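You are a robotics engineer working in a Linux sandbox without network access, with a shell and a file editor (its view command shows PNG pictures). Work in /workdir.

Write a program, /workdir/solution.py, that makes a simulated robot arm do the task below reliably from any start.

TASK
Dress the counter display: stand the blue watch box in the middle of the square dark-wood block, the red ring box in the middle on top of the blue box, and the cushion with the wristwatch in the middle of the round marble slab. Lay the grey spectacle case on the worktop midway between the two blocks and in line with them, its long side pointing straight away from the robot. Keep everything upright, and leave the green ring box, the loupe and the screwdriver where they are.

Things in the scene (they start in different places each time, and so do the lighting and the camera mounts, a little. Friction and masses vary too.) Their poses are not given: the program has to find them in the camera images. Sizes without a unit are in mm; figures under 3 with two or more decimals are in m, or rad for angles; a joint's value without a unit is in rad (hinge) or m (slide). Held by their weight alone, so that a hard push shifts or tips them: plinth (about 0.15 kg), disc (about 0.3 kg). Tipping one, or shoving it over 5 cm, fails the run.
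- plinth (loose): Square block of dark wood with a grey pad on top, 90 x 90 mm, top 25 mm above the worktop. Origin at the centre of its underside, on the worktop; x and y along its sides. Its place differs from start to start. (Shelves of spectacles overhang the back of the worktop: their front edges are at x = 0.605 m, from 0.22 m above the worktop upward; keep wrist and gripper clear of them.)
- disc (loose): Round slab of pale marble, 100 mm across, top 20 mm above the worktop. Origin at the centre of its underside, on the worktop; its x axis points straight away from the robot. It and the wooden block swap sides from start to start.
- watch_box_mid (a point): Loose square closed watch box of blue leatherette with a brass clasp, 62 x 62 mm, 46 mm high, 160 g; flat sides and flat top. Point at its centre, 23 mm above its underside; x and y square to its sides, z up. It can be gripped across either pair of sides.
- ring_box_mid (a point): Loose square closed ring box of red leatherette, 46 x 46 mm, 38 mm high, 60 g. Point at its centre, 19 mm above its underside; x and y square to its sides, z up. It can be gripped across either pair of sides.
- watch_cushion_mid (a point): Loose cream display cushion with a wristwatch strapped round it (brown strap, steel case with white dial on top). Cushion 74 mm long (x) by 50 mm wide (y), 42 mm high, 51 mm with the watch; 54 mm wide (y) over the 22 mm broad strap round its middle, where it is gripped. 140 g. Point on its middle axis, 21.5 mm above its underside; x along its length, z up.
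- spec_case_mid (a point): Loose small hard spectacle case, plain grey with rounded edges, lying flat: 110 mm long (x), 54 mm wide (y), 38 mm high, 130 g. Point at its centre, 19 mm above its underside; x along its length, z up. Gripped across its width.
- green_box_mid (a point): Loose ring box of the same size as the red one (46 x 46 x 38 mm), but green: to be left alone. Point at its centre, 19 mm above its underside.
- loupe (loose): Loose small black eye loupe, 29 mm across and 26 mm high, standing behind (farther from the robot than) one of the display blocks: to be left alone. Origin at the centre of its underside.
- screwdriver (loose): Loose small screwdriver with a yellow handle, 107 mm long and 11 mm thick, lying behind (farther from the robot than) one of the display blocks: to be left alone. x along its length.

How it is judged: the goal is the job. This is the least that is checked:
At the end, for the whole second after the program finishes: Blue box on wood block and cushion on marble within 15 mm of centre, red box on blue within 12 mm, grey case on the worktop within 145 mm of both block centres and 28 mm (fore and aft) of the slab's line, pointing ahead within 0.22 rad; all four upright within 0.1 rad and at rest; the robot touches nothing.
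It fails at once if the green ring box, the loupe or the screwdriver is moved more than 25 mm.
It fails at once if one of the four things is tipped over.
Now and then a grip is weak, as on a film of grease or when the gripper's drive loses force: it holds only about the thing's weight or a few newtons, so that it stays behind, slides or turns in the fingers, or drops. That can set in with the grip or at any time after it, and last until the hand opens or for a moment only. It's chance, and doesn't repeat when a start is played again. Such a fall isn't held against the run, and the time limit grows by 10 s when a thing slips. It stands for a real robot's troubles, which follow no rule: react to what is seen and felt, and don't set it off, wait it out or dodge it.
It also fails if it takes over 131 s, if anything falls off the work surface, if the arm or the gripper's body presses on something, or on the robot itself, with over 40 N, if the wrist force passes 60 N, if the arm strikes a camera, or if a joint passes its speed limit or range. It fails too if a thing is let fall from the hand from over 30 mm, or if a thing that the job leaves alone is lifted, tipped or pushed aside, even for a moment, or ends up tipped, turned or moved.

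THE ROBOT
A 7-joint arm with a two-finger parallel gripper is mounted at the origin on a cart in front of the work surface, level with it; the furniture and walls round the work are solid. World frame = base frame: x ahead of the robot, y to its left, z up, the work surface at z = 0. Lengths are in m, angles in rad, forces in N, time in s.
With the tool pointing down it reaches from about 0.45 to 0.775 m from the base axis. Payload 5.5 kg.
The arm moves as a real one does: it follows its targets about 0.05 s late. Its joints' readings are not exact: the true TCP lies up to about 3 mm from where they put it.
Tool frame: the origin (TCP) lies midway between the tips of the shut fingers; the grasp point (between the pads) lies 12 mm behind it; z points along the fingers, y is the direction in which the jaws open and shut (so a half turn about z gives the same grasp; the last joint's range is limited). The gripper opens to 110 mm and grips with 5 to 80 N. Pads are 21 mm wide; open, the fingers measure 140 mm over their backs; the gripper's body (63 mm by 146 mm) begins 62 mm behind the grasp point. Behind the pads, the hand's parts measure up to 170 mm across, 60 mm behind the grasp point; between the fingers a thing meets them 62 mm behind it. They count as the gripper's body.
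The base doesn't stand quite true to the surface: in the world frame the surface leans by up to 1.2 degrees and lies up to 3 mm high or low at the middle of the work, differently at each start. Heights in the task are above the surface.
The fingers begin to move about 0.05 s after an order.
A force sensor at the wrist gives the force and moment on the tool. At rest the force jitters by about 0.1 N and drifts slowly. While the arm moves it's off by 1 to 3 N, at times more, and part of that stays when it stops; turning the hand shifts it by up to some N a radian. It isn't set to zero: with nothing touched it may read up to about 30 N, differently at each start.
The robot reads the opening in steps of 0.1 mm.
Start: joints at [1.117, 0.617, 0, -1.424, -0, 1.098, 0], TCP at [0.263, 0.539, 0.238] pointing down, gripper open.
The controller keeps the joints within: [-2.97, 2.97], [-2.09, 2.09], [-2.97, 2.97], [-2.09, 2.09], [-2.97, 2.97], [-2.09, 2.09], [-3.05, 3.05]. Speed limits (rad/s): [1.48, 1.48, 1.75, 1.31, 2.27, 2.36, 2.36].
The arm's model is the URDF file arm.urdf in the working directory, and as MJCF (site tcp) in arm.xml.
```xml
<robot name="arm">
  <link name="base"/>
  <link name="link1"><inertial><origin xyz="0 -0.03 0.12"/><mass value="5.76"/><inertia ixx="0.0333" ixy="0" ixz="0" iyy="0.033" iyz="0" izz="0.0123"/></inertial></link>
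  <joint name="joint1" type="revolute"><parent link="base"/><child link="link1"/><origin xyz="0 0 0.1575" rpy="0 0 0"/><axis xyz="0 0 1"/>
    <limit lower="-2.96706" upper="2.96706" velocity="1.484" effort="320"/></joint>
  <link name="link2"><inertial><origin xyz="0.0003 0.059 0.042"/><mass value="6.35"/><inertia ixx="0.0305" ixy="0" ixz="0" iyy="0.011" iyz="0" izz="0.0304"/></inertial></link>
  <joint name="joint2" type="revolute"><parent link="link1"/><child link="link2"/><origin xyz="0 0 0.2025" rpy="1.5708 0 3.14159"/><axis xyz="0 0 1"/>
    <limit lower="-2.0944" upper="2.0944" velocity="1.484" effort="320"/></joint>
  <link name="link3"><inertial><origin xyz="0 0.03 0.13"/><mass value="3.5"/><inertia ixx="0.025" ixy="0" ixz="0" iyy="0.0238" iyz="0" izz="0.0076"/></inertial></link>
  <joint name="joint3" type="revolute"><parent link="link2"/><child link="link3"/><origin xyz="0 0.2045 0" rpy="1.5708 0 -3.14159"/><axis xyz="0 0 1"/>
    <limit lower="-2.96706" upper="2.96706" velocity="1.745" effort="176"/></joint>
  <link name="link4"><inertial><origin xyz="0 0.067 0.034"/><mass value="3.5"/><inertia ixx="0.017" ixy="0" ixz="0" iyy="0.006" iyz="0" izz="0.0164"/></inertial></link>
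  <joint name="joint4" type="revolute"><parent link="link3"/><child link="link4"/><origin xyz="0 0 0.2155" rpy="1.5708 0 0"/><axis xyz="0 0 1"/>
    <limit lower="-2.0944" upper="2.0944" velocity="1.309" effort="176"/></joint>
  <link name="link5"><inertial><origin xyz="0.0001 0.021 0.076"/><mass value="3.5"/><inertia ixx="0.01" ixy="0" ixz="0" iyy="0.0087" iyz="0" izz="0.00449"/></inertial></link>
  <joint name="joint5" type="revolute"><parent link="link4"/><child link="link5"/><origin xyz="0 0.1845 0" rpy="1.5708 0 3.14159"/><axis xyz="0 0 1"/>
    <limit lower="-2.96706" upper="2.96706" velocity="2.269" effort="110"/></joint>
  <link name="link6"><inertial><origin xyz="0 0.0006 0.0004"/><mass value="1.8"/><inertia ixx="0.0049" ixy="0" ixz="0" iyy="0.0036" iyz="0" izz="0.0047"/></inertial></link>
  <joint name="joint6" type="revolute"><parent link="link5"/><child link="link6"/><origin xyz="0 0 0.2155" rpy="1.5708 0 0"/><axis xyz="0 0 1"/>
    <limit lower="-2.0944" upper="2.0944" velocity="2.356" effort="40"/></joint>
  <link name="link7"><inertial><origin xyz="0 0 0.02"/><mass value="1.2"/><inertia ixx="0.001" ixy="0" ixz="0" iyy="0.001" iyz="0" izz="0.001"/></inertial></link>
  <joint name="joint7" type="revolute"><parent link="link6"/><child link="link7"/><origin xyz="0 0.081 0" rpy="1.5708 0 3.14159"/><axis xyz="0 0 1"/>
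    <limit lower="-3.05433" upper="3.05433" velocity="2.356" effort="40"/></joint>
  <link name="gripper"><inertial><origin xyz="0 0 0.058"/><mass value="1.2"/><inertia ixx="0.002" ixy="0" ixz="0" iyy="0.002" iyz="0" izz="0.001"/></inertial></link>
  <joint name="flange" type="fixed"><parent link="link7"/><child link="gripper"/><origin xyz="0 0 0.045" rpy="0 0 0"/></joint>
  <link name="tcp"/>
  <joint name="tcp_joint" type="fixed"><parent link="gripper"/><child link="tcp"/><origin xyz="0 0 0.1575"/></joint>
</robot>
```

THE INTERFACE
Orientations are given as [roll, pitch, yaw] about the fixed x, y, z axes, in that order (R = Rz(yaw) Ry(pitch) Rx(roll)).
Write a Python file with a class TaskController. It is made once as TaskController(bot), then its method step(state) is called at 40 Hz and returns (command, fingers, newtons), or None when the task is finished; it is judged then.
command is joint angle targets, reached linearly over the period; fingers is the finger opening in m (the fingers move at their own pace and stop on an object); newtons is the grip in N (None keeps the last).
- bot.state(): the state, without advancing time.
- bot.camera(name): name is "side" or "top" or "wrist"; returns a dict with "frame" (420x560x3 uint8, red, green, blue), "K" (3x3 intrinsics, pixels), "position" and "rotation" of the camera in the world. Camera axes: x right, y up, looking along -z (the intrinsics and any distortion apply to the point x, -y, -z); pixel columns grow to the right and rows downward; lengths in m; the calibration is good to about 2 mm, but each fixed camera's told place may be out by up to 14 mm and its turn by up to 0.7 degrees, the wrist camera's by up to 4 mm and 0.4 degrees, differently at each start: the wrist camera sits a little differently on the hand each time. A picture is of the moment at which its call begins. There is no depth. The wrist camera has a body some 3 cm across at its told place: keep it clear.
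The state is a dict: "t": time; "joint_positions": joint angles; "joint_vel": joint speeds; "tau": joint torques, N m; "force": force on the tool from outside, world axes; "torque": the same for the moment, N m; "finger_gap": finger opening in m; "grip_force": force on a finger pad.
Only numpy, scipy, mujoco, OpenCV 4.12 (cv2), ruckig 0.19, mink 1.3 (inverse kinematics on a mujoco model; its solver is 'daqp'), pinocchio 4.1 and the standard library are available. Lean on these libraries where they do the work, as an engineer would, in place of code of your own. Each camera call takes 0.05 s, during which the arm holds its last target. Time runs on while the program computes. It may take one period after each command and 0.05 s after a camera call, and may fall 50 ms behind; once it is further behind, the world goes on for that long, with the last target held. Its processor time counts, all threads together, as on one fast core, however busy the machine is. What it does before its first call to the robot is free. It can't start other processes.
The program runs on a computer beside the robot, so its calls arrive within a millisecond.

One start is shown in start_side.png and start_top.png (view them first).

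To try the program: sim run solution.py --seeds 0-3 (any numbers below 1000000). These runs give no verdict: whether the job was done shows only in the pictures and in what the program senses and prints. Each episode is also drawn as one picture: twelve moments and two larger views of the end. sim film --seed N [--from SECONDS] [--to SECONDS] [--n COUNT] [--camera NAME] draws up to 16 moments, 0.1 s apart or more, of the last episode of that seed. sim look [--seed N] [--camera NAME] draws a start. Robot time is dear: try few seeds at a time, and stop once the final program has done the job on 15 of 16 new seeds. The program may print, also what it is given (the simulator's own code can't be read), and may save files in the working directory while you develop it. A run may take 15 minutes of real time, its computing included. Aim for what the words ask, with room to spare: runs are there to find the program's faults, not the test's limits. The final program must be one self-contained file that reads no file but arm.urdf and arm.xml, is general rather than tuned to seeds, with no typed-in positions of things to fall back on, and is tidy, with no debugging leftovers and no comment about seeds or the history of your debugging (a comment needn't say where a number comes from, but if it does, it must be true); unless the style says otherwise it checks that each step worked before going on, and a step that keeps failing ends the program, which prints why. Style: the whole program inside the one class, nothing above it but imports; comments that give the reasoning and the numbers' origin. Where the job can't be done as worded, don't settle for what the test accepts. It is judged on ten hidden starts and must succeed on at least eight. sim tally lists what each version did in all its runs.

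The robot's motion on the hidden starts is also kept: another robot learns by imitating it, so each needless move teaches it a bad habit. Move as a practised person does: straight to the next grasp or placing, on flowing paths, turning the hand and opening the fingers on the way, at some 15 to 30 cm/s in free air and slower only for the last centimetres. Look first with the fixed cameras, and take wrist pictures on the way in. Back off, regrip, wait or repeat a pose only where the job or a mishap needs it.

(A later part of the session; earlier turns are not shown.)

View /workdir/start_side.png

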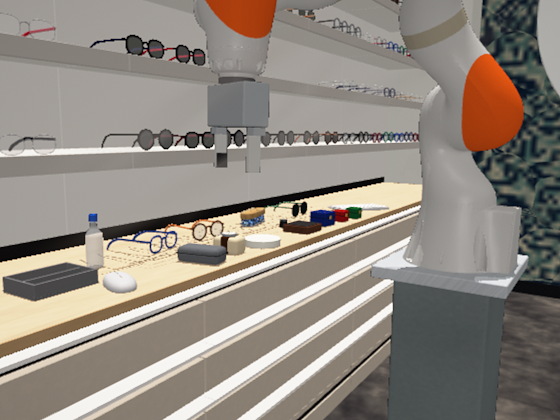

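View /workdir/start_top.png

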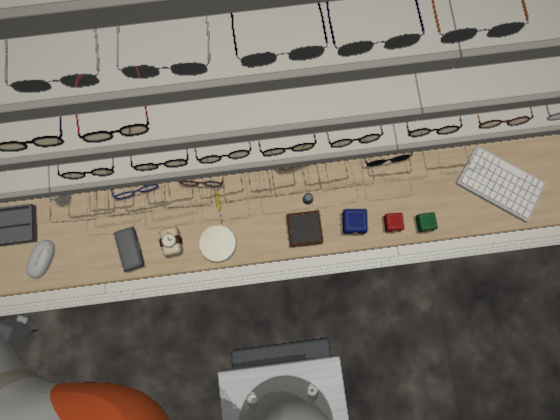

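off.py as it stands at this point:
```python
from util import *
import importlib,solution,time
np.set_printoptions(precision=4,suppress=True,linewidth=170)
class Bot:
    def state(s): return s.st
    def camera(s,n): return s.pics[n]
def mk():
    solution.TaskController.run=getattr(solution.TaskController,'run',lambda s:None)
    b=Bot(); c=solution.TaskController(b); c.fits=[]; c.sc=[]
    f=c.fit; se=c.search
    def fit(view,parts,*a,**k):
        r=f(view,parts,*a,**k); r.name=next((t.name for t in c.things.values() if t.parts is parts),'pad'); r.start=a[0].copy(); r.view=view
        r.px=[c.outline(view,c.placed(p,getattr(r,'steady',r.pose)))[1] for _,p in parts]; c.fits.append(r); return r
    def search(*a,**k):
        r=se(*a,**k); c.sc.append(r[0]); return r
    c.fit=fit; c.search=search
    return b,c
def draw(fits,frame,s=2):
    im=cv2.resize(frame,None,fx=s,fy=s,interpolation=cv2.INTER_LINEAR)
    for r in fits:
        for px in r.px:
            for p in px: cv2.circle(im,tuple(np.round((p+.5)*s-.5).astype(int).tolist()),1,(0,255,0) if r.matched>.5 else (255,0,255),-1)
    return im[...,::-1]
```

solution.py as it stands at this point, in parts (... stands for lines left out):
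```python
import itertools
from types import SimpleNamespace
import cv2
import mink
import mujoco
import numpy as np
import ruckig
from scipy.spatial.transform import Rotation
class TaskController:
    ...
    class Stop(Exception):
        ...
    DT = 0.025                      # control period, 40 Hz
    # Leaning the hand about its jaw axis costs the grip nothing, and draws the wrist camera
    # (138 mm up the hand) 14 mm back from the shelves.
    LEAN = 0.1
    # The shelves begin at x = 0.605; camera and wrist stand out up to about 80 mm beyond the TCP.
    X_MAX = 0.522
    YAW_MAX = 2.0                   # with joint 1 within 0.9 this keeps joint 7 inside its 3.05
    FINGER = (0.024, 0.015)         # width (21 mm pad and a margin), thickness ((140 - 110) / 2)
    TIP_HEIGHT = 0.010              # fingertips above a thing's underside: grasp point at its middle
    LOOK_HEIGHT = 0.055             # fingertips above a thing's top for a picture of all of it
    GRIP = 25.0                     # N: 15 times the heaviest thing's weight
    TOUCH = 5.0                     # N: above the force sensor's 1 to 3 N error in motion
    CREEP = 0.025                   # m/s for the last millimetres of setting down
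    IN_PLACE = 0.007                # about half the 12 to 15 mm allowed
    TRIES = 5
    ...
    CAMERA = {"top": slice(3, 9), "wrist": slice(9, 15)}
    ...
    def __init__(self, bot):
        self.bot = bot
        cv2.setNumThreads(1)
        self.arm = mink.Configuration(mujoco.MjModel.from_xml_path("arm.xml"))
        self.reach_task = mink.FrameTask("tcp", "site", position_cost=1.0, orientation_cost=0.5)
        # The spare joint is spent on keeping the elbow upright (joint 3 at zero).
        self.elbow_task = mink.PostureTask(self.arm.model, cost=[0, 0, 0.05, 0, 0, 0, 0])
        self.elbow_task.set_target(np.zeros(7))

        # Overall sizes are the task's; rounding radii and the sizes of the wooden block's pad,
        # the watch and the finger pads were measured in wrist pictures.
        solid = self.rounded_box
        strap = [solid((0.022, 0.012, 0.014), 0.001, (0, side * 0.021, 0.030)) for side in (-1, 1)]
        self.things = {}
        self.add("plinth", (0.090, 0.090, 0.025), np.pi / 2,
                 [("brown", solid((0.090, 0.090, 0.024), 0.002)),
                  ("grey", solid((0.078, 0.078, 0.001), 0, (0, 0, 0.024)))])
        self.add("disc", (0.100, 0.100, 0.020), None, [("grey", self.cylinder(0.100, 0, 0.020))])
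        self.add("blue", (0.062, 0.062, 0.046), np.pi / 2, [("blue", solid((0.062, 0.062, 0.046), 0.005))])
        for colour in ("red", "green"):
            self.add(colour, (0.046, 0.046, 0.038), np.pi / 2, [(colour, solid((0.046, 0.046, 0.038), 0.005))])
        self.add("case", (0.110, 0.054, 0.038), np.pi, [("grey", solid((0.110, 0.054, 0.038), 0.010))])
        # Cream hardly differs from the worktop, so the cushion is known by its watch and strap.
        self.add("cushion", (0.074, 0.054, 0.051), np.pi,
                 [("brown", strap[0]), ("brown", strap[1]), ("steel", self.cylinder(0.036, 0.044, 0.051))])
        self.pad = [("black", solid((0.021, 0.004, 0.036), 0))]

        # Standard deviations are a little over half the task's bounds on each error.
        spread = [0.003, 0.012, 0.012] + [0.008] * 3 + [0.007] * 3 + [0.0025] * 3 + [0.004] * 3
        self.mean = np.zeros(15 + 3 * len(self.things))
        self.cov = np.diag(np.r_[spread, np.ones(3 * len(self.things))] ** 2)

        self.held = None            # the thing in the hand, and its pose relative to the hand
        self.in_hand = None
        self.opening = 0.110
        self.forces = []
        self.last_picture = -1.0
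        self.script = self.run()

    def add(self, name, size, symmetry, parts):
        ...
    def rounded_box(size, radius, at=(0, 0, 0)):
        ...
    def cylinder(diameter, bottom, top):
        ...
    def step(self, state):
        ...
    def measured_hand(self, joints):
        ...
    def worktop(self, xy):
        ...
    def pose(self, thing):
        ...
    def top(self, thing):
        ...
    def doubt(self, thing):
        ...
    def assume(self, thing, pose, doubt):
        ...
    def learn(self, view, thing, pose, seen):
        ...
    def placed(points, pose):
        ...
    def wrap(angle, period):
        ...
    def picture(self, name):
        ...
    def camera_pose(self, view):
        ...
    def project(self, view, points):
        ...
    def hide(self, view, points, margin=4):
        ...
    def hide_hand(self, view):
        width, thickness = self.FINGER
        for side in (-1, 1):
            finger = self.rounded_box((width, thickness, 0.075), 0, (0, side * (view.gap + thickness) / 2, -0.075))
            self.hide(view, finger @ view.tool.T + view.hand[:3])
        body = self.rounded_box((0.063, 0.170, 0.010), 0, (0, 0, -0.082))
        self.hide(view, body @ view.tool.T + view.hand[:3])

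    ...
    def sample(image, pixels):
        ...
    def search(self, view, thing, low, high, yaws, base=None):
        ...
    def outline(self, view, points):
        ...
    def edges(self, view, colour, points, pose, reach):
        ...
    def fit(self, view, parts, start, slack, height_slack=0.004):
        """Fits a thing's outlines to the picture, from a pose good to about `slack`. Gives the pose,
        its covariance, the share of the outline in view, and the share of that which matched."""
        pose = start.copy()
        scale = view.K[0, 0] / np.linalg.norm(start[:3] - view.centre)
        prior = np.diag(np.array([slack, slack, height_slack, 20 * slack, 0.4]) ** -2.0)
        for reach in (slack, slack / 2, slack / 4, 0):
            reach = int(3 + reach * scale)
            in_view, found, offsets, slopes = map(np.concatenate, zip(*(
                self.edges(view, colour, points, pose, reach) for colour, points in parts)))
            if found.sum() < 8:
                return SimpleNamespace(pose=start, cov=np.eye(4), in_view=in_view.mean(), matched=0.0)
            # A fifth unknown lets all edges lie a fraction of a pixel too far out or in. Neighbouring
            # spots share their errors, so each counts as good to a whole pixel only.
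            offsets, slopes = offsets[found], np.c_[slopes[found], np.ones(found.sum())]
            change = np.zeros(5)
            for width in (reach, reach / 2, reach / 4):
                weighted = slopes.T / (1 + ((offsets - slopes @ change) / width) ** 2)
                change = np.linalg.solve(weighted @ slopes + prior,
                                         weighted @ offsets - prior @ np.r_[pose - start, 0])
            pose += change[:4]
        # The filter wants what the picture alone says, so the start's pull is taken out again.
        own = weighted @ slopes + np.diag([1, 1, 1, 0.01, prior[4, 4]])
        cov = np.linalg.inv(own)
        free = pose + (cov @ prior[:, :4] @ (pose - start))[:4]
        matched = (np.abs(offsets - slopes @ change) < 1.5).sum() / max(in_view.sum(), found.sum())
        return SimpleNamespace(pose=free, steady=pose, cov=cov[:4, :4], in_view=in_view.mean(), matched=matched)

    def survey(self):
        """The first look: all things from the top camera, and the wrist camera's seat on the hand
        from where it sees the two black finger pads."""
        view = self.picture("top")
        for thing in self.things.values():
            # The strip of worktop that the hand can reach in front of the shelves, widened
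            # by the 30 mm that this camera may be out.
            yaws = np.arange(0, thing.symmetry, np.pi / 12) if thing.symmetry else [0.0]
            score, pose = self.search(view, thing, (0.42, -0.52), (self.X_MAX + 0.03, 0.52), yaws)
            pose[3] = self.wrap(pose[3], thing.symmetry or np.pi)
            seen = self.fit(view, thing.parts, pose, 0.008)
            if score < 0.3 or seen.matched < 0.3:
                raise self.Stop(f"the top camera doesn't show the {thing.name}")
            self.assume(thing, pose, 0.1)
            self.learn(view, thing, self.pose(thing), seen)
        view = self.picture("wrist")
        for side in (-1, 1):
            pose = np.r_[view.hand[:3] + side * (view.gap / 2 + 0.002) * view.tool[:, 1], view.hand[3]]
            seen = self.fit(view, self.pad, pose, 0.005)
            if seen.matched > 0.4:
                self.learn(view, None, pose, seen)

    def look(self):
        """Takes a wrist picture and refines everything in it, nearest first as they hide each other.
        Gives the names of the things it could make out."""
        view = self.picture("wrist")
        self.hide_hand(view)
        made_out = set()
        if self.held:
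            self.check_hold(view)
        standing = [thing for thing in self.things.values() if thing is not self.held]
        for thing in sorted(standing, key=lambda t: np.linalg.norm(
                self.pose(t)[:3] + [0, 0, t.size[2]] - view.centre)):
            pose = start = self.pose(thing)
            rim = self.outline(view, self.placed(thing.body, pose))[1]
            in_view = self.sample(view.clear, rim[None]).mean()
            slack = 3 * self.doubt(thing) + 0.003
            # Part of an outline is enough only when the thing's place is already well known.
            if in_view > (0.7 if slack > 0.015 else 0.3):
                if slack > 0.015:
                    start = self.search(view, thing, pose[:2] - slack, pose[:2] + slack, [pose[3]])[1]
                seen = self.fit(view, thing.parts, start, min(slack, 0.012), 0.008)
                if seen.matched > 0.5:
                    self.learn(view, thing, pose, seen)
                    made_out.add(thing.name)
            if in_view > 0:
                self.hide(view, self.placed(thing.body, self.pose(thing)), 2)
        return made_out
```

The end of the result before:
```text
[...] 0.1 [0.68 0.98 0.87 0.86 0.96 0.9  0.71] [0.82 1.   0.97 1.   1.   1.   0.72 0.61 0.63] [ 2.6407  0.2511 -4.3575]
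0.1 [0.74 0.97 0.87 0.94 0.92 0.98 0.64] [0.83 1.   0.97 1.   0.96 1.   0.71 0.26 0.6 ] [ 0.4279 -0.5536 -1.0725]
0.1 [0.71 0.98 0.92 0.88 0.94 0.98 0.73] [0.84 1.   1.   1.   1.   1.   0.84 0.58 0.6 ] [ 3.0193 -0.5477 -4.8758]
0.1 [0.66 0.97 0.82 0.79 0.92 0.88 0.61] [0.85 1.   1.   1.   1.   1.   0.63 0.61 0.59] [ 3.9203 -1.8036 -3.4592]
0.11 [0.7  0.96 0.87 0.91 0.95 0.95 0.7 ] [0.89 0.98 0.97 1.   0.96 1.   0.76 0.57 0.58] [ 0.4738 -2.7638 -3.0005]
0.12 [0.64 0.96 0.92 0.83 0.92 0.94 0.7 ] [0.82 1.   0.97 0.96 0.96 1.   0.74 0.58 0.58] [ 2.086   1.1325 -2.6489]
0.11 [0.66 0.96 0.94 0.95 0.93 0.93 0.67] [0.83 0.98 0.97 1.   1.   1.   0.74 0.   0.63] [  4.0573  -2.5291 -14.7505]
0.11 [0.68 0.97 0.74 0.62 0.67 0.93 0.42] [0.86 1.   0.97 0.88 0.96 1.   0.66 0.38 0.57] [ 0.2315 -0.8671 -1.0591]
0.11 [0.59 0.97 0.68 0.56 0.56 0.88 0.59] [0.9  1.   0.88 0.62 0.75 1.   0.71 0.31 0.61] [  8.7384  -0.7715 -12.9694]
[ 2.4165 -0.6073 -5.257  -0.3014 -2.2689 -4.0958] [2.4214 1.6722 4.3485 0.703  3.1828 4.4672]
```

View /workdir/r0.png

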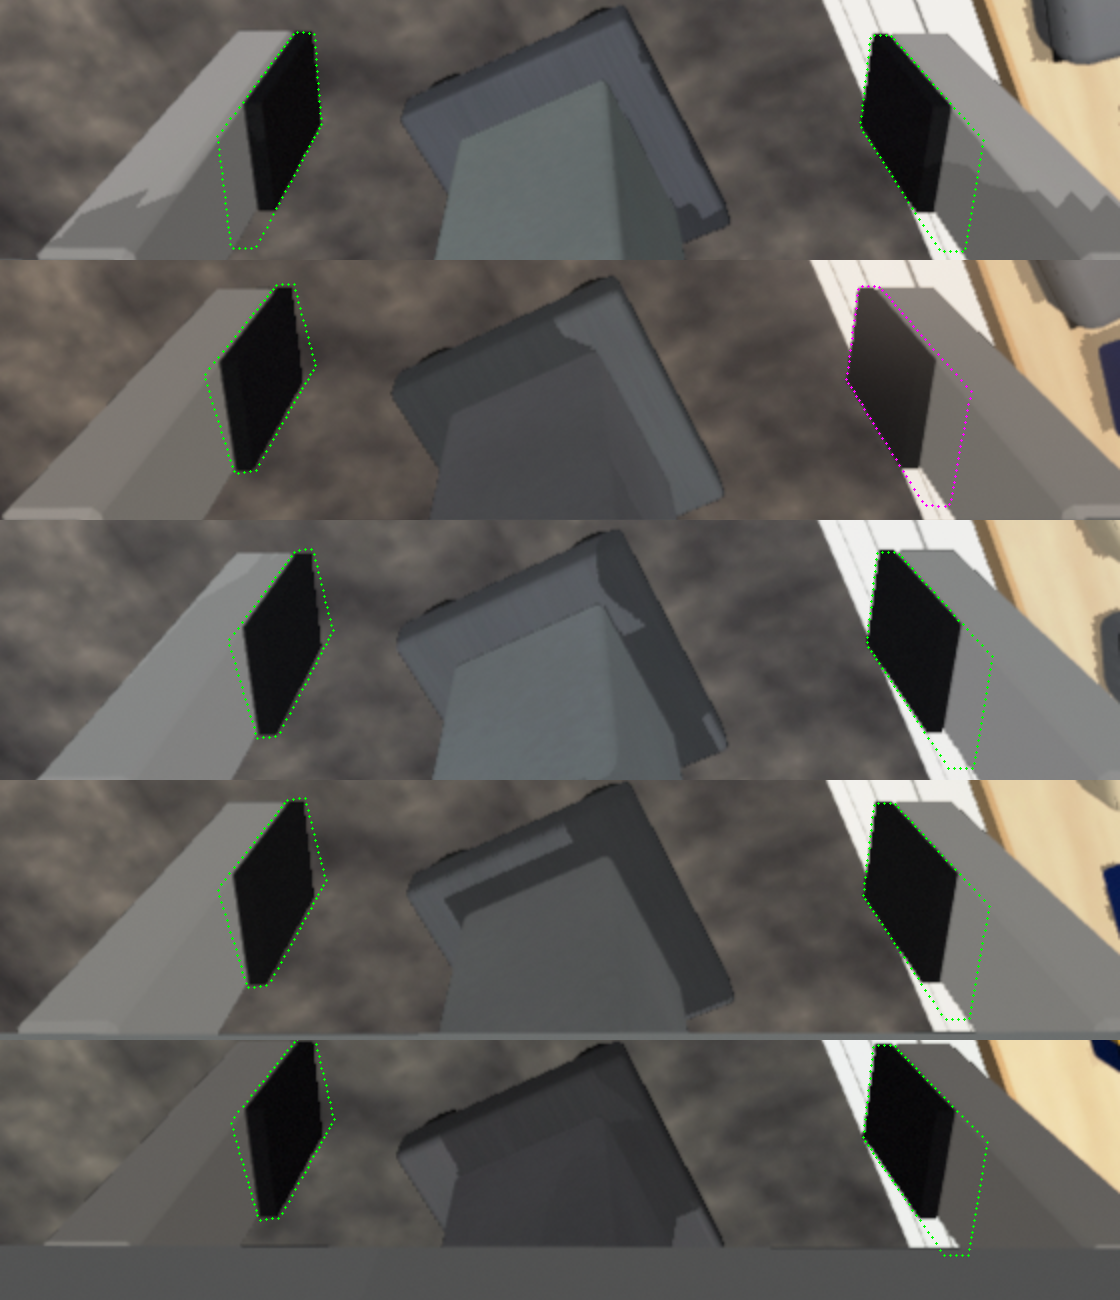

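```bash
cd /workdir; python - <<'E'
import re
s=open('solution.py').read()
a=s.index('        for side in (-1, 1):\n            pose = np.r_[view.hand'); b=s.index('    def look(self)')
s=s[:a]+'''        pads = [("black", self.rounded_box(self.PAD, 0, (0, side * (view.gap + self.PAD[1]) / 2, 0)))
                for side in (-1, 1)]
        seen = self.fit(view, pads, view.hand[:4], 0.005)
        if seen.matched > 0.5:
            self.learn(view, None, view.hand[:4], seen)

'''+s[b:]
s=s.replace('''        self.pad = [("black", solid((0.021, 0.004, 0.036), 0))]\n''','')
s=s.replace('''    TIP_HEIGHT =''','''    PAD = (0.021, 0.004, 0.024)     # width; thickness and length measured in wrist pictures
    TIP_HEIGHT =''')
s=s.replace("return SimpleNamespace(pose=free, steady=pose,","return SimpleNamespace(rms=np.mean(np.minimum(np.abs(offsets - slopes @ change),2)),bias=change[4],pose=free, steady=pose,")
open('solution.py','w').write(s)
E
cat > t2.py <<'E'
from off import *
D=[pickle.load(open(f,'rb')) for f in sorted(glob.glob('d/p_*'))]
for w in(.020,.021,.022):
 for th in(.003,.004,.005):
  for L in(.023,.024,.025,.026):
    R=[]
    for x in D:
        b,c=mk(); b.st=x['st']; b.pics=x; v=c.picture('wrist')
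        pads=[("black", c.rounded_box((w,th,L), 0, (0, side * (v.gap + th) / 2, 0))) for side in (-1, 1)]
        r=c.fit(v,pads,v.hand[:4],.005); R.append(np.r_[r.rms,r.matched,r.bias,(r.pose-v.hand[:4])[:3]@v.tool*1e3])
    print(w,th,L,np.mean(R,0).round(2),np.std(R,0)[3:].round(2),np.min(R,0)[1].round(2))
E
python t2.py
cat > t3.py <<'E'
from off import *
log,pics=pickle.load(open(sorted(glob.glob('d/w_*'))[0],'rb'))
b,c=mk(); b.st=pics[1]['st']; b.pics={'top':pics[0],'wrist':pics[1]}; c.survey()
print({n:c.pose(t) for n,t in c.things.items()})
ims=[];A=[]
for p in pics[2:]:
    if p['name']=='top':continue
    b.st=p['st']; b.pics={'wrist':p}; c.fits=[]; t=time.process_time(); c.look(); t=time.process_time()-t
    A+=c.fits; im=draw(c.fits,p['frame']); im[cv2.resize(c.fits[0].view.clear,None,fx=2,fy=2)==0]//=2 if c.fits else 1
    ims.append(im) 
    print(round(t,3),c.mean[:3],c.mean[9:15]) 
for r in sorted(A,key=lambda r:r.name): print(r.name,((r.pose-c.pose(c.things[r.name]))*1e3).round(1),(np.sqrt(np.diag(r.cov))*1e3).round(1),round(r.in_view,2),round(r.matched,2),round(getattr(r,'rms',0),2),round(getattr(r,'bias',0),2))
print({n:c.pose(t) for n,t in c.things.items()})
cv2.imwrite('r0.png',np.vstack([np.hstack([ims[2],ims[4]]),np.hstack([ims[7],ims[16]])]))
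E
sed -i 's/im\[cv2.resize.*$//' t3.py; python t3.py
```

View /workdir/r0.png

```text
0.02 0.003 0.023 [ 0.7   0.79  1.13  0.38  1.97 -2.45] [1.61 1.67 2.16] 0.36
0.02 0.003 0.024 [ 0.45  0.85  0.97  0.37  1.98 -1.59] [1.63 1.66 2.09] 0.43
0.02 0.003 0.025 [ 0.28  0.88  0.75  0.37  2.01 -0.86] [1.62 1.67 2.12] 0.44
0.02 0.003 0.026 [ 0.35  0.89  0.48  0.35  1.93 -0.32] [1.6  1.64 1.75] 0.51
0.02 0.004 0.023 [ 0.64  0.81  0.29  1.01  1.92 -1.12] [1.63 1.67 2.08] 0.42
0.02 0.004 0.024 [ 0.42  0.83  0.02  0.99  1.94 -0.38] [1.62 1.67 2.04] 0.45
0.02 0.004 0.025 [ 0.32  0.83 -0.23  0.97  1.82  0.03] [1.6  1.68 1.71] 0.49
0.02 0.004 0.026 [ 0.48  0.84 -0.46  0.99  1.86  0.85] [1.61 1.67 1.72] 0.49
0.02 0.005 0.023 [ 0.57  0.81 -0.65  1.62  1.68 -0.33] [1.6  1.75 1.85] 0.46
0.02 0.005 0.024 [ 0.38  0.81 -0.95  1.63  1.76  0.5 ] [1.63 1.69 1.74] 0.48
0.02 0.005 0.025 [ 0.41  0.81 -1.18  1.63  1.8   1.31] [1.63 1.68 1.73] 0.49
0.02 0.005 0.026 [ 0.59  0.79 -1.34  1.64  1.84  2.23] [1.64 1.67 1.77] 0.46
0.021 0.003 0.023 [ 0.9   0.7   0.6   0.4   1.92 -2.85] [1.62 1.64 1.89] 0.36
0.021 0.003 0.024 [ 0.71  0.83  0.52  0.4   1.97 -1.84] [1.63 1.64 2.01] 0.38
0.021 0.003 0.025 [ 0.46  0.9   0.33  0.38  1.95 -1.12] [1.61 1.63 1.85] 0.43
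0.021 0.003 0.026 [ 0.21  0.91  0.05  0.4   1.97 -0.34] [1.62 1.64 1.89] 0.48
0.021 0.004 0.023 [ 0.93  0.75 -0.    1.1   1.84 -1.42] [1.63 1.66 1.84] 0.41
0.021 0.004 0.024 [ 0.69  0.83 -0.32  1.05  1.71 -1.05] [1.61 1.77 1.94] 0.52
0.021 0.004 0.025 [ 0.46  0.84 -0.62  1.04  1.76 -0.22] [1.61 1.72 1.79] 0.49
0.021 0.004 0.026 [ 0.28  0.86 -0.92  1.05  1.82  0.6 ] [1.6  1.67 1.71] 0.51
0.021 0.005 0.023 [ 0.87  0.71 -0.82  1.78  1.64 -0.48] [1.67 1.78 1.97] 0.46
0.021 0.005 0.024 [ 0.66  0.8  -1.24  1.73  1.7   0.27] [1.63 1.74 1.83] 0.48
0.021 0.005 0.025 [ 0.48  0.81 -1.62  1.72  1.73  1.05] [1.62 1.71 1.77] 0.47
0.021 0.005 0.026 [ 0.35  0.81 -1.89  1.7   1.8   1.87] [1.63 1.68 1.73] 0.48
0.022 0.003 0.023 [ 1.1   0.63  0.2   0.23  1.94 -2.92] [1.67 1.65 2.02] 0.35
0.022 0.003 0.024 [ 1.    0.73  0.13  0.32  2.   -1.9 ] [1.72 1.68 2.18] 0.36
0.022 0.003 0.025 [ 0.75  0.87 -0.09  0.3   1.77 -1.59] [1.62 1.72 1.83] 0.51
0.022 0.003 0.026 [ 0.56  0.89 -0.38  0.43  2.   -0.36] [1.67 1.66 2.04] 0.44
0.022 0.004 0.023 [ 1.11  0.55 -0.05  1.59  1.91 -1.29] [2.55 1.68 2.18] 0.4
0.022 0.004 0.024 [ 1.01  0.66 -0.39  1.18  1.94 -0.53] [1.75 1.68 2.16] 0.31
0.022 0.004 0.025 [ 0.72  0.87 -0.86  1.08  1.73 -0.34] [1.64 1.74 1.85] 0.52
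0.022 0.004 0.026 [ 0.49  0.89 -1.25  1.09  1.77  0.4 ] [1.62 1.71 1.76] 0.51
0.022 0.005 0.023 [ 1.    0.58 -0.79  1.93  1.61 -0.53] [1.74 1.83 2.11] 0.37
0.022 0.005 0.024 [ 0.91  0.62 -1.24  1.88  1.67  0.19] [1.66 1.78 1.95] 0.42
0.022 0.005 0.025 [ 0.73  0.8  -1.8   1.82  1.7   0.95] [1.65 1.74 1.81] 0.48
0.022 0.005 0.026 [ 0.52  0.81 -2.18  1.79  1.75  1.64] [1.63 1.71 1.74] 0.5
{'plinth': array([ 0.4983,  0.1153,  0.0002, -0.2117]), 'disc': array([ 0.4998, -0.1155, -0.0003, -0.0102]), 'blue': array([ 0.4913, -0.2502, -0.0005,  0.168 ]), 'red': array([ 0.5035, -0.44  , -0.0009, -0.0416]), 'green': array([ 0.4929, -0.3534, -0.0008,  0.0161]), 'case': array([ 0.5102,  0.2534,  0.0005, -0.2048]), 'cushion': array([0.5063, 0.3553, 0.0007, 0.1535])}
0.004 [-0.      0.0001  0.002 ] [ 0.0005 -0.0027  0.0005  0.0011  0.0002 -0.0001]
0.015 [0.0032 0.0006 0.0278] [ 0.0006 -0.0028  0.0006  0.0008 -0.0002  0.0019]
0.014 [ 0.0014 -0.0009  0.03  ] [-0.0001 -0.0028  0.0006 -0.0001  0.0054  0.0044]
0.015 [ 0.0008 -0.0009  0.0305] [-0.0001 -0.0028  0.0006 -0.0002  0.0055  0.0044]
0.018 [ 0.0001 -0.0031  0.0339] [-0.0007 -0.0029  0.0007 -0.0011  0.0093  0.0052]
0.019 [-0.0008 -0.0031  0.0335] [-0.0003 -0.0029  0.0006 -0.0018  0.0067  0.0045]
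0.014 [-0.0007 -0.0035  0.0328] [-0.0003 -0.0029  0.0006 -0.0019  0.006   0.0035]
0.014 [ 0.0002 -0.0034  0.0299] [-0.0003 -0.003   0.0007 -0.0019  0.0061  0.0035]
0.011 [ 0.0019 -0.0037  0.0228] [-0.0002 -0.003   0.0007 -0.0018  0.0055  0.0036]
0.016 [ 0.003  -0.0022  0.0177] [-0.     -0.003   0.0007 -0.0018  0.0046  0.0036]
0.014 [ 0.0036 -0.0005  0.0151] [-0.0001 -0.003   0.0007 -0.0019  0.0051  0.0038]
0.014 [0.0039 0.0008 0.0138] [-0.0002 -0.003   0.0007 -0.002   0.0058  0.004 ]
0.013 [0.004  0.0018 0.0132] [-0.0003 -0.0031  0.0007 -0.002   0.0062  0.0042]
0.013 [0.0041 0.0018 0.013 ] [-0.0002 -0.0033  0.0008 -0.0044  0.0058  0.004 ]
0.011 [0.0041 0.0017 0.0128] [-0.0002 -0.0033  0.0008 -0.0046  0.0058  0.004 ]
0.011 [0.004  0.0015 0.013 ] [-0.0002 -0.0031  0.0008 -0.0038  0.0057  0.004 ]
0.013 [0.0039 0.0022 0.0129] [-0.0002 -0.0031  0.0008 -0.0036  0.0057  0.0041]
0.009 [0.0038 0.0031 0.0127] [-0.0002 -0.0031  0.0008 -0.0037  0.0056  0.0041]
0.018 [0.0037 0.003  0.0123] [-0.0002 -0.0031  0.0008 -0.0042  0.0058  0.0042]
0.013 [0.0037 0.0028 0.0122] [-0.0002 -0.0032  0.0008 -0.0044  0.0059  0.0041]
blue [1.2 1.  2.4 2. ] [0.3 0.8 1.5 4.8] 0.99 0.94 0.25 -0.0
blue [ 0.9 -0.1  1.6  1.4] [0.4 0.1 1.7 4.7] 1.0 0.89 0.31 -0.02
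blue [ 0.8 -0.4  1.9  0.7] [0.3 0.6 1.6 4.3] 1.0 0.99 0.17 -0.03
blue [ 0.7 -0.8  1.8  0.2] [0.4 1.1 1.8 7.9] 0.59 1.0 0.15 0.02
blue [ 0.7 -1.1  1.5 -0.3] [ 0.5  1.5  2.1 10.5] 0.39 0.97 0.14 0.02
blue [-0.1  0.5  1.7 -2.4] [0.2 0.4 1.6 6.6] 0.58 0.96 0.2 -0.03
blue [-0.1  0.4  1.5 -0.3] [0.1 0.2 1.6 4. ] 1.0 0.99 0.09 -0.03
blue [-0.1  1.1  2.3 -1.9] [ 0.2  1.1  2.  10.3] 0.48 0.98 0.19 0.03
case [ 1.2  1.8 -1.6 12.2] [0.4 3.2 5.3 7.5] 0.46 0.88 0.63 -0.03
case [1.  0.  0.  0.9] [0.2 0.7 1.2 3.5] 0.87 0.94 0.36 -0.43
case [0.8 0.2 0.7 0.7] [0.2 0.5 1.1 3.3] 0.96 0.94 0.36 -0.53
case [ 0.8 -0.2  0.4 -1. ] [0.2 0.3 1.  3.3] 0.97 0.93 0.31 -0.43
case [ 0.7 -0.5 -1.7 -1.5] [0.2 0.2 1.2 3. ] 0.93 0.93 0.46 0.51
case [ 1.1  0.3 -0.  -0.5] [0.2 0.8 1.2 4.4] 0.68 0.93 0.33 -0.08
case [-0.4 -0.  -1.6 -1.5] [0.2 0.1 1.  3. ] 1.0 0.86 0.48 0.44
case [-0.5  0.1 -0.7 -1.8] [0.2 0.5 1.4 3.3] 0.87 0.94 0.26 -0.16
cushion [-0.6  6.   8.5 10.1] [0.2 0.8 1.9 8.1] 1.0 0.57 0.95 -0.75
cushion [  2.3   2.3   8.3 -31.5] [ 0.3  0.2  1.6 11.1] 1.0 0.56 0.86 -0.63
cushion [  2.7   1.   10.5 -14.2] [ 0.3  0.1  1.7 11.8] 1.0 0.48 0.92 -0.75
cushion [ 2.8 -2.6 11.5 14.6] [ 0.3  0.3  1.4 10.2] 1.0 0.55 0.98 -0.84
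cushion [ 1.7 -4.3  6.   3.9] [0.3 0.9 1.5 7.9] 0.96 0.56 0.96 -0.83
cushion [  1.4  -2.  -12.1  -3.2] [ 1.1  1.7  6.2 40.3] 0.26 0.37 0.9 -0.13
cushion [-1.9 -0.3 11.5  6.7] [0.2 0.1 1.4 7.9] 1.0 0.49 1.0 -0.94
disc [ -0.1  -1.5  -4.8 -12.7] [ 0.2  0.6  1.4 41.9] 0.96 0.98 0.28 0.02
disc [ -0.3   0.2  -5.1 -14.5] [ 0.2  0.1  1.4 37.6] 1.0 0.99 0.18 0.01
disc [-0.3  2.5 -5.1  8.3] [ 0.2  0.7  1.4 46. ] 0.86 0.89 0.46 -0.04
disc [ 0.4  0.2 -6.3  0.2] [ 0.1  0.1  1.3 35.9] 1.0 1.0 0.14 -0.05
disc [ 0.2 -1.6 -3.4 43.7] [ 0.2  0.8  1.7 61.8] 0.56 0.96 0.42 -0.06
green [1.1 1.1 2.8 1.3] [0.4 1.  2.2 7.3] 1.0 0.89 0.39 -0.02
green [ 0.9  0.1  2.2 -1. ] [0.5 0.1 2.4 7.1] 1.0 0.86 0.42 -0.01
green [ 0.8 -0.1  1.9 -0.5] [0.4 0.6 2.3 7.2] 1.0 0.9 0.39 -0.02
green [ 0.7 -0.5  1.9 -1.3] [0.4 0.8 2.2 7. ] 1.0 0.9 0.37 -0.03
green [-0.1  0.7  2.6  2.3] [0.2 0.5 2.3 6.4] 1.0 0.98 0.16 -0.03
green [-0.1  1.1  2.5  1.1] [ 0.2  1.4  2.7 10.7] 0.64 0.97 0.18 0.03
plinth [ 0.  -2.6 -2.3 -0.3] [0.3 1.1 1.4 4.8] 0.43 1.0 0.36 0.4
plinth [ 0.2 -1.  -2.8  0.2] [0.3 0.6 1.4 2.4] 0.97 0.98 0.39 0.24
plinth [ 0.3 -0.1 -2.2  1. ] [0.3 0.1 1.5 2.2] 1.0 1.0 0.34 0.15
plinth [ 0.2  1.3 -2.7  0.8] [0.3 0.7 1.4 2.5] 1.0 0.99 0.53 0.1
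plinth [-0.1  1.  -2.3 -0.8] [0.2 0.5 1.3 4. ] 0.36 1.0 0.22 -0.12
plinth [-0.   0.2 -2.5  0.3] [0.1 0.2 1.3 2.1] 1.0 0.99 0.27 0.16
plinth [-0.2 -1.2 -2.1 -0.9] [0.2 0.9 1.5 4.5] 0.44 1.0 0.26 0.19
red [1.1 1.6 2.1 1.8] [ 0.5  2.4  3.4 14.8] 0.37 0.97 0.25 0.08
red [0.9 1.1 2.8 1.9] [0.3 0.9 2.2 6.8] 1.0 0.98 0.26 0.01
red [ 0.8  0.5  3.2 -1.4] [0.4 0.3 2.4 6.7] 1.0 0.97 0.27 0.01
red [ 0.7  0.1  2.9 -2.6] [0.3 0.1 2.3 7.1] 1.0 0.99 0.36 -0.06
red [0.2 0.5 1.5 6.4] [ 0.4  1.5  3.  11.4] 0.6 0.98 0.3 -0.01
{'plinth': array([ 0.4884,  0.1179,  0.0051, -0.1897]), 'disc': array([ 0.4927, -0.1122,  0.0023, -0.0033]), 'blue': array([ 0.4873, -0.2469,  0.0007,  0.1819]), 'red': array([ 0.5021, -0.4369, -0.0016, -0.0235]), 'green': array([ 0.4904, -0.35  , -0.0006,  0.0377]), 'case': array([ 0.4993,  0.2552,  0.0068, -0.1842]), 'cushion': array([0.4934, 0.3544, 0.008 , 0.1777])}
```

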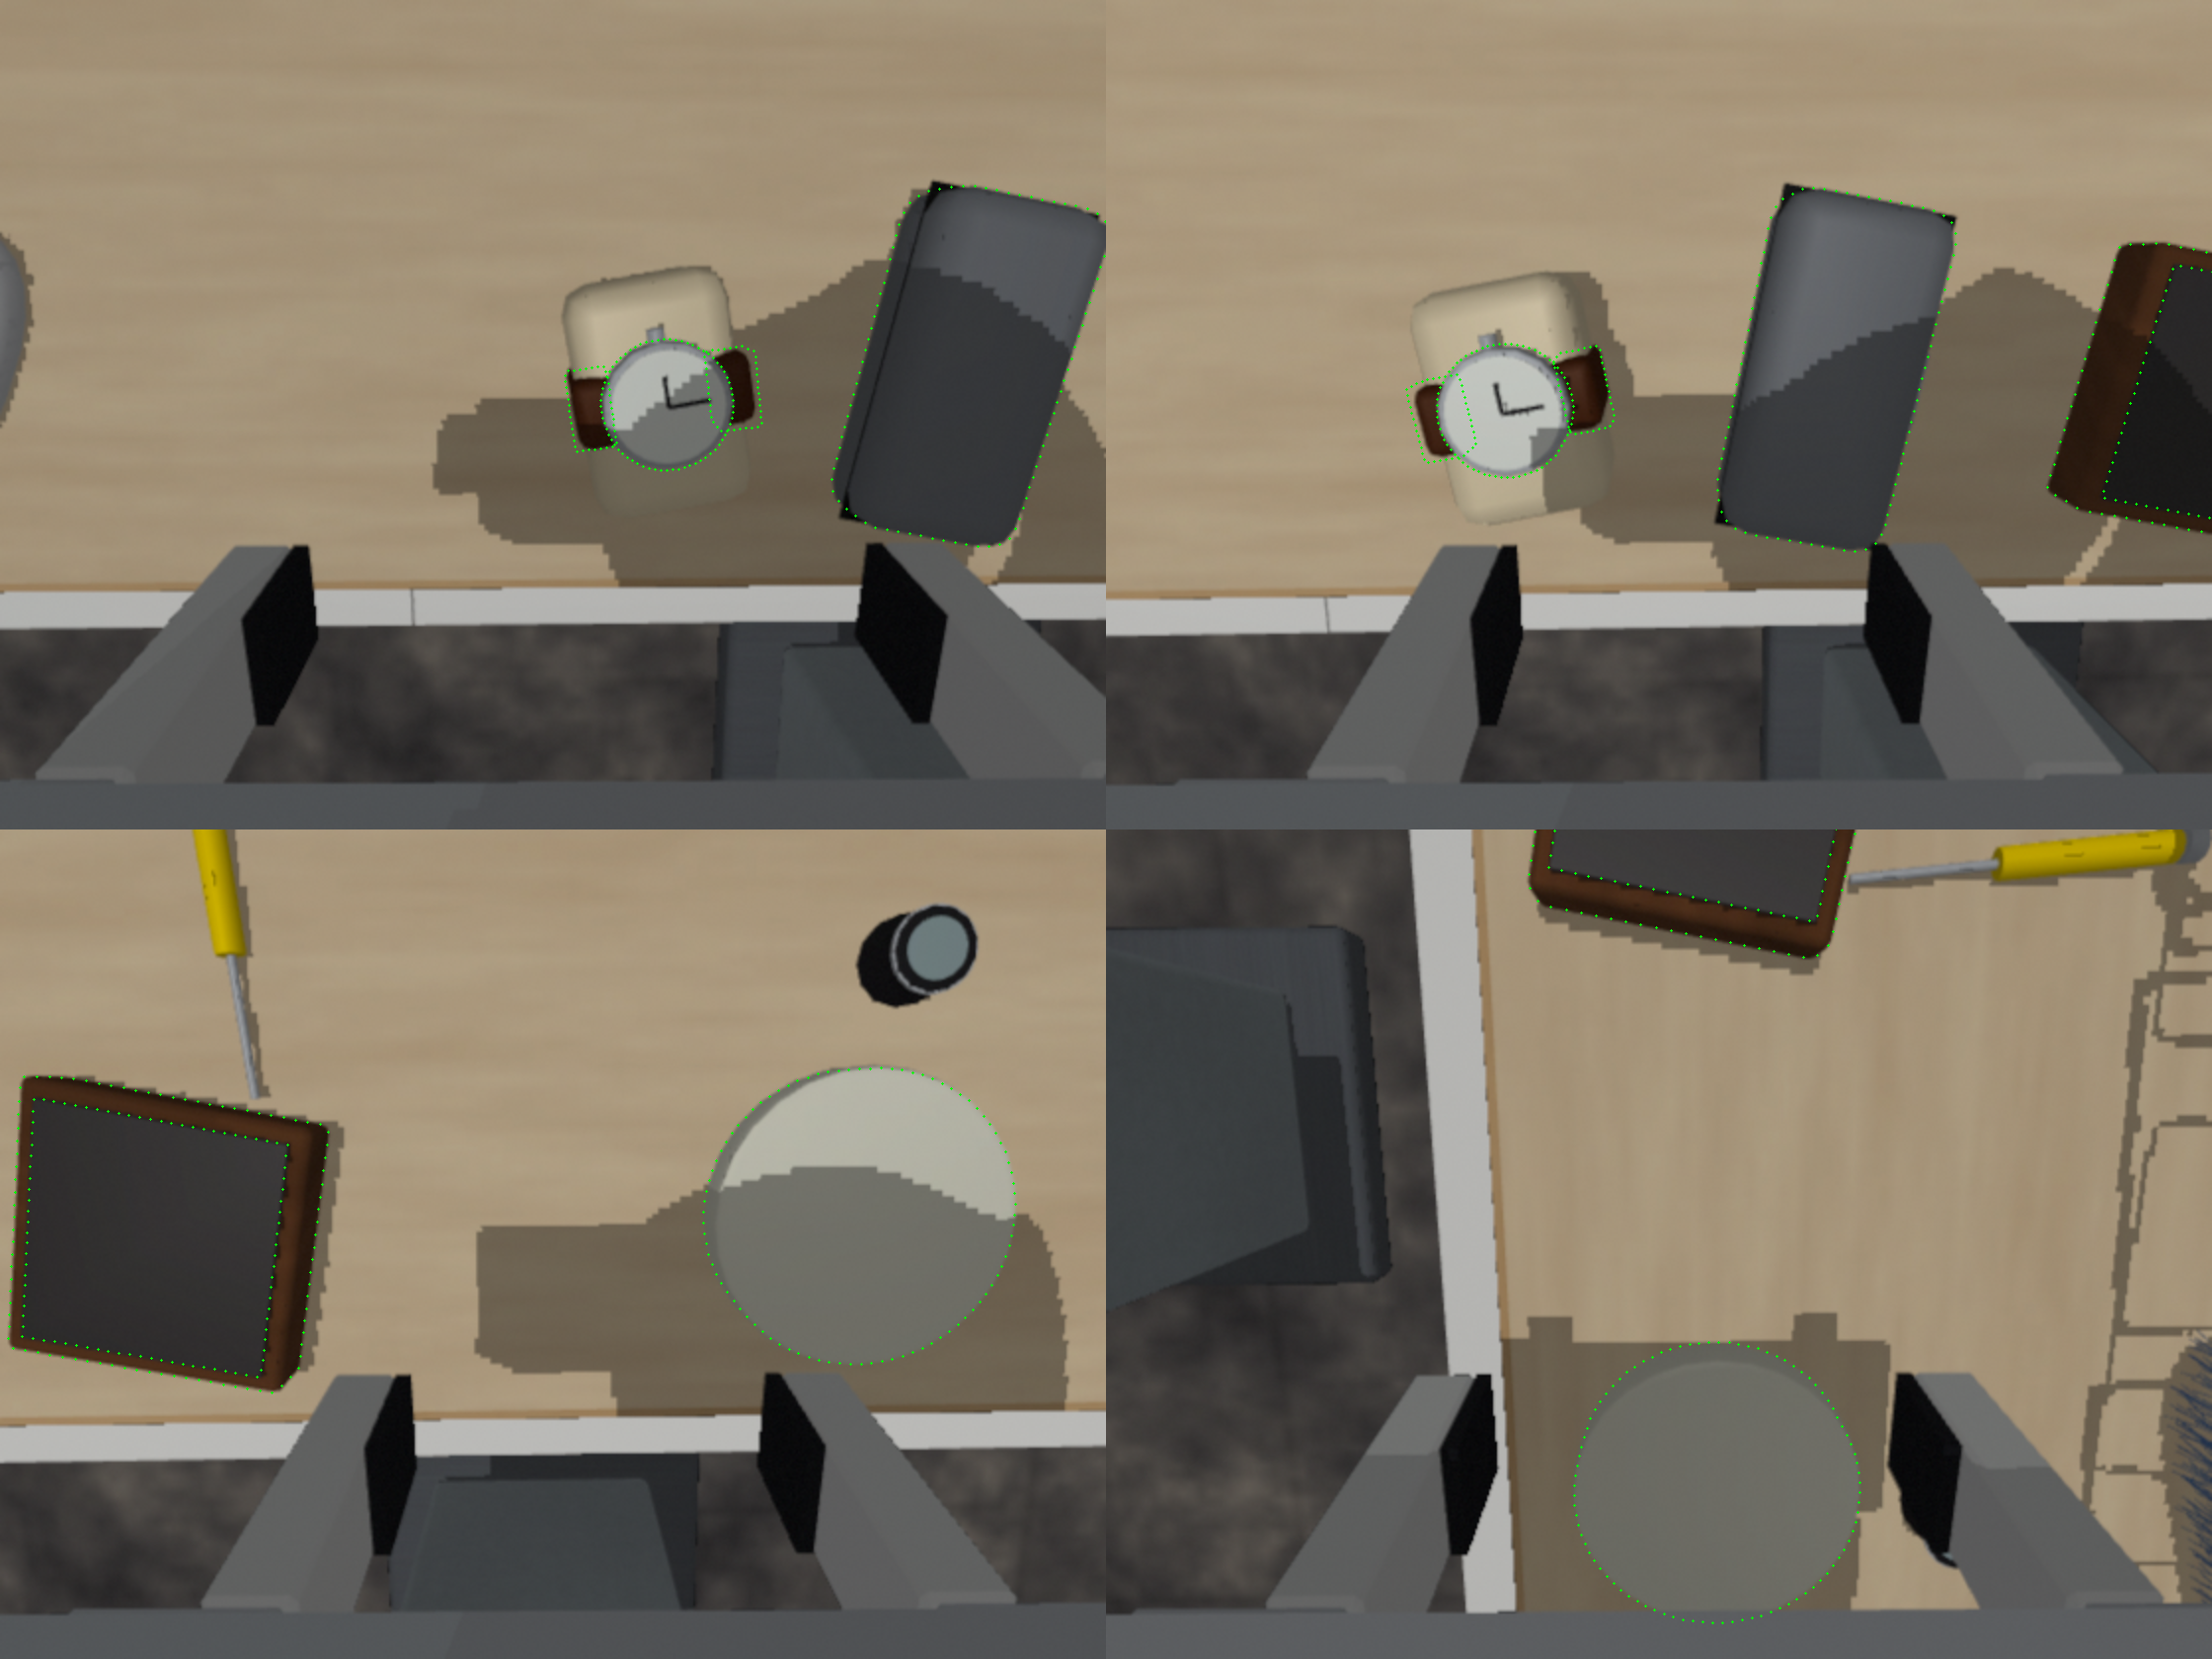

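```bash
cd /workdir; sed -i 's/PAD = (0.021, 0.004, 0.024)/PAD = (0.021, 0.003, 0.026)/' solution.py; cat > t4.py <<'E'
from off import *
from scipy.optimize import least_squares
log,pics=pickle.load(open(sorted(glob.glob('d/w_*'))[0],'rb'))
b,c=mk(); b.st=pics[1]['st']; b.pics={'top':pics[0],'wrist':pics[1]}; c.survey()
A=[];c.fits=[]
for p in pics[2:]:
    if p['name']=='top':continue
    b.st=p['st']; b.pics={'wrist':p}; c.look()
S=c.rounded_box
def strap(p): return [('brown',S((.022,.012,p[2]),0,(0,s*(p[3]-.006),p[4]-p[2]))) for s in(-1,1)]
M={'blue':([.005],lambda p:[('blue',S((.062,.062,.046),p[0]))]),
'red':([.005],lambda p:[('red',S((.046,.046,.038),p[0]))]),
'green':([.005],lambda p:[('green',S((.046,.046,.038),p[0]))]),
'case':([.01],lambda p:[('grey',S((.11,.054,.038),p[0]))]),
'disc':([.1],lambda p:[('grey',c.cylinder(p[0],0,.02))]),
'plinth':([.002,.078],lambda p:[("brown", S((0.090, 0.090, 0.024), p[0])),("grey", S((p[1], p[1], 0.001), 0, (0, 0, 0.024)))]),
'cushion':([.038,.044],lambda p:[('steel',c.cylinder(p[0],p[1],.051))]),
'cushion2':([.038,.044,.005,.026,.040],lambda p:[('steel',c.cylinder(p[0],p[1],.051))]+strap(p))}
for n,(p0,f) in M.items():
    t=c.things[n.rstrip('2')]; V=[r.view for r in c.fits if r.name==t.name]
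    for v in V: v.clear[:]=1; c.hide_hand(v)
    x=np.r_[c.pose(t),p0]
    for it in range(3):
        E=[]
        for v in V:
            for k,(col,pts) in enumerate(f(x[4:])):
                iv,fo,off,_=c.edges(v,col,pts,x[:4],4); _,px,nn=c.outline(v,c.placed(pts,x[:4]))
                E.append((v,k,(px+nn*off[:,None])[fo]))
        def res(x):
            P=f(x[4:]); o=[]
            for v,k,e in E:
                h=cv2.convexHull(c.project(v,c.placed(P[k][1],x[:4])).astype('f4'))
                o+=[cv2.pointPolygonTest(h,(float(a),float(b)),True) for a,b in e]
            return np.array(o)
        r=least_squares(lambda d:res(x+(d-1)*1e-3),np.ones(len(x)),diff_step=.05,loss='cauchy',f_scale=.7,max_nfev=15); x=x+(r.x-1)*1e-3
    print(n,x,(x[:4]-c.pose(t))*1e3,np.median(abs(r.fun)),np.mean(abs(r.fun)<1.5))
E
python t4.py
```

```text
blue [ 0.4873 -0.247   0.0012  0.1811  0.0044] [ 0.0403 -0.0095  0.3398 -0.7121] 0.14250925768169176 0.9648798521256932
red [ 0.5021 -0.4368 -0.0007 -0.0248  0.0043] [ 0.011   0.1017  0.7613 -1.366 ] 0.1770751579949425 0.9661016949152542
green [ 0.4904 -0.35    0.0001  0.0377  0.0044] [0.0706 0.0118 0.4641 0.2129] 0.1328931875695889 0.9150197628458498
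case [ 0.4993  0.2551  0.0071 -0.1844  0.0107] [-0.0093  0.0196  0.1839  0.0097] 0.2906130440684225 0.9092409240924092
disc [ 0.4926 -0.1122  0.0017 -0.0104  0.0981] [ -0.0199   0.066   -0.8247 -12.6337] 0.22891536675220808 0.9541984732824428
plinth [ 0.4884  0.118   0.0049 -0.1894  0.004   0.0777] [ 0.0091  0.1449 -0.3549  0.3144] 0.15209126586659794 0.9946466809421841
cushion [0.4929 0.3546 0.0062 0.1873 0.0377 0.0467] [-0.4449  0.342  -1.9138 10.1719] 0.26680882246354193 0.8938271604938272
cushion2 [ 0.4929  0.3547  0.0063  0.1785  0.0377  0.0465 -0.      0.0272  0.0415] [-0.4322  0.3754 -1.836   1.4424] 0.33787731973614044 0.8379120879120879
```

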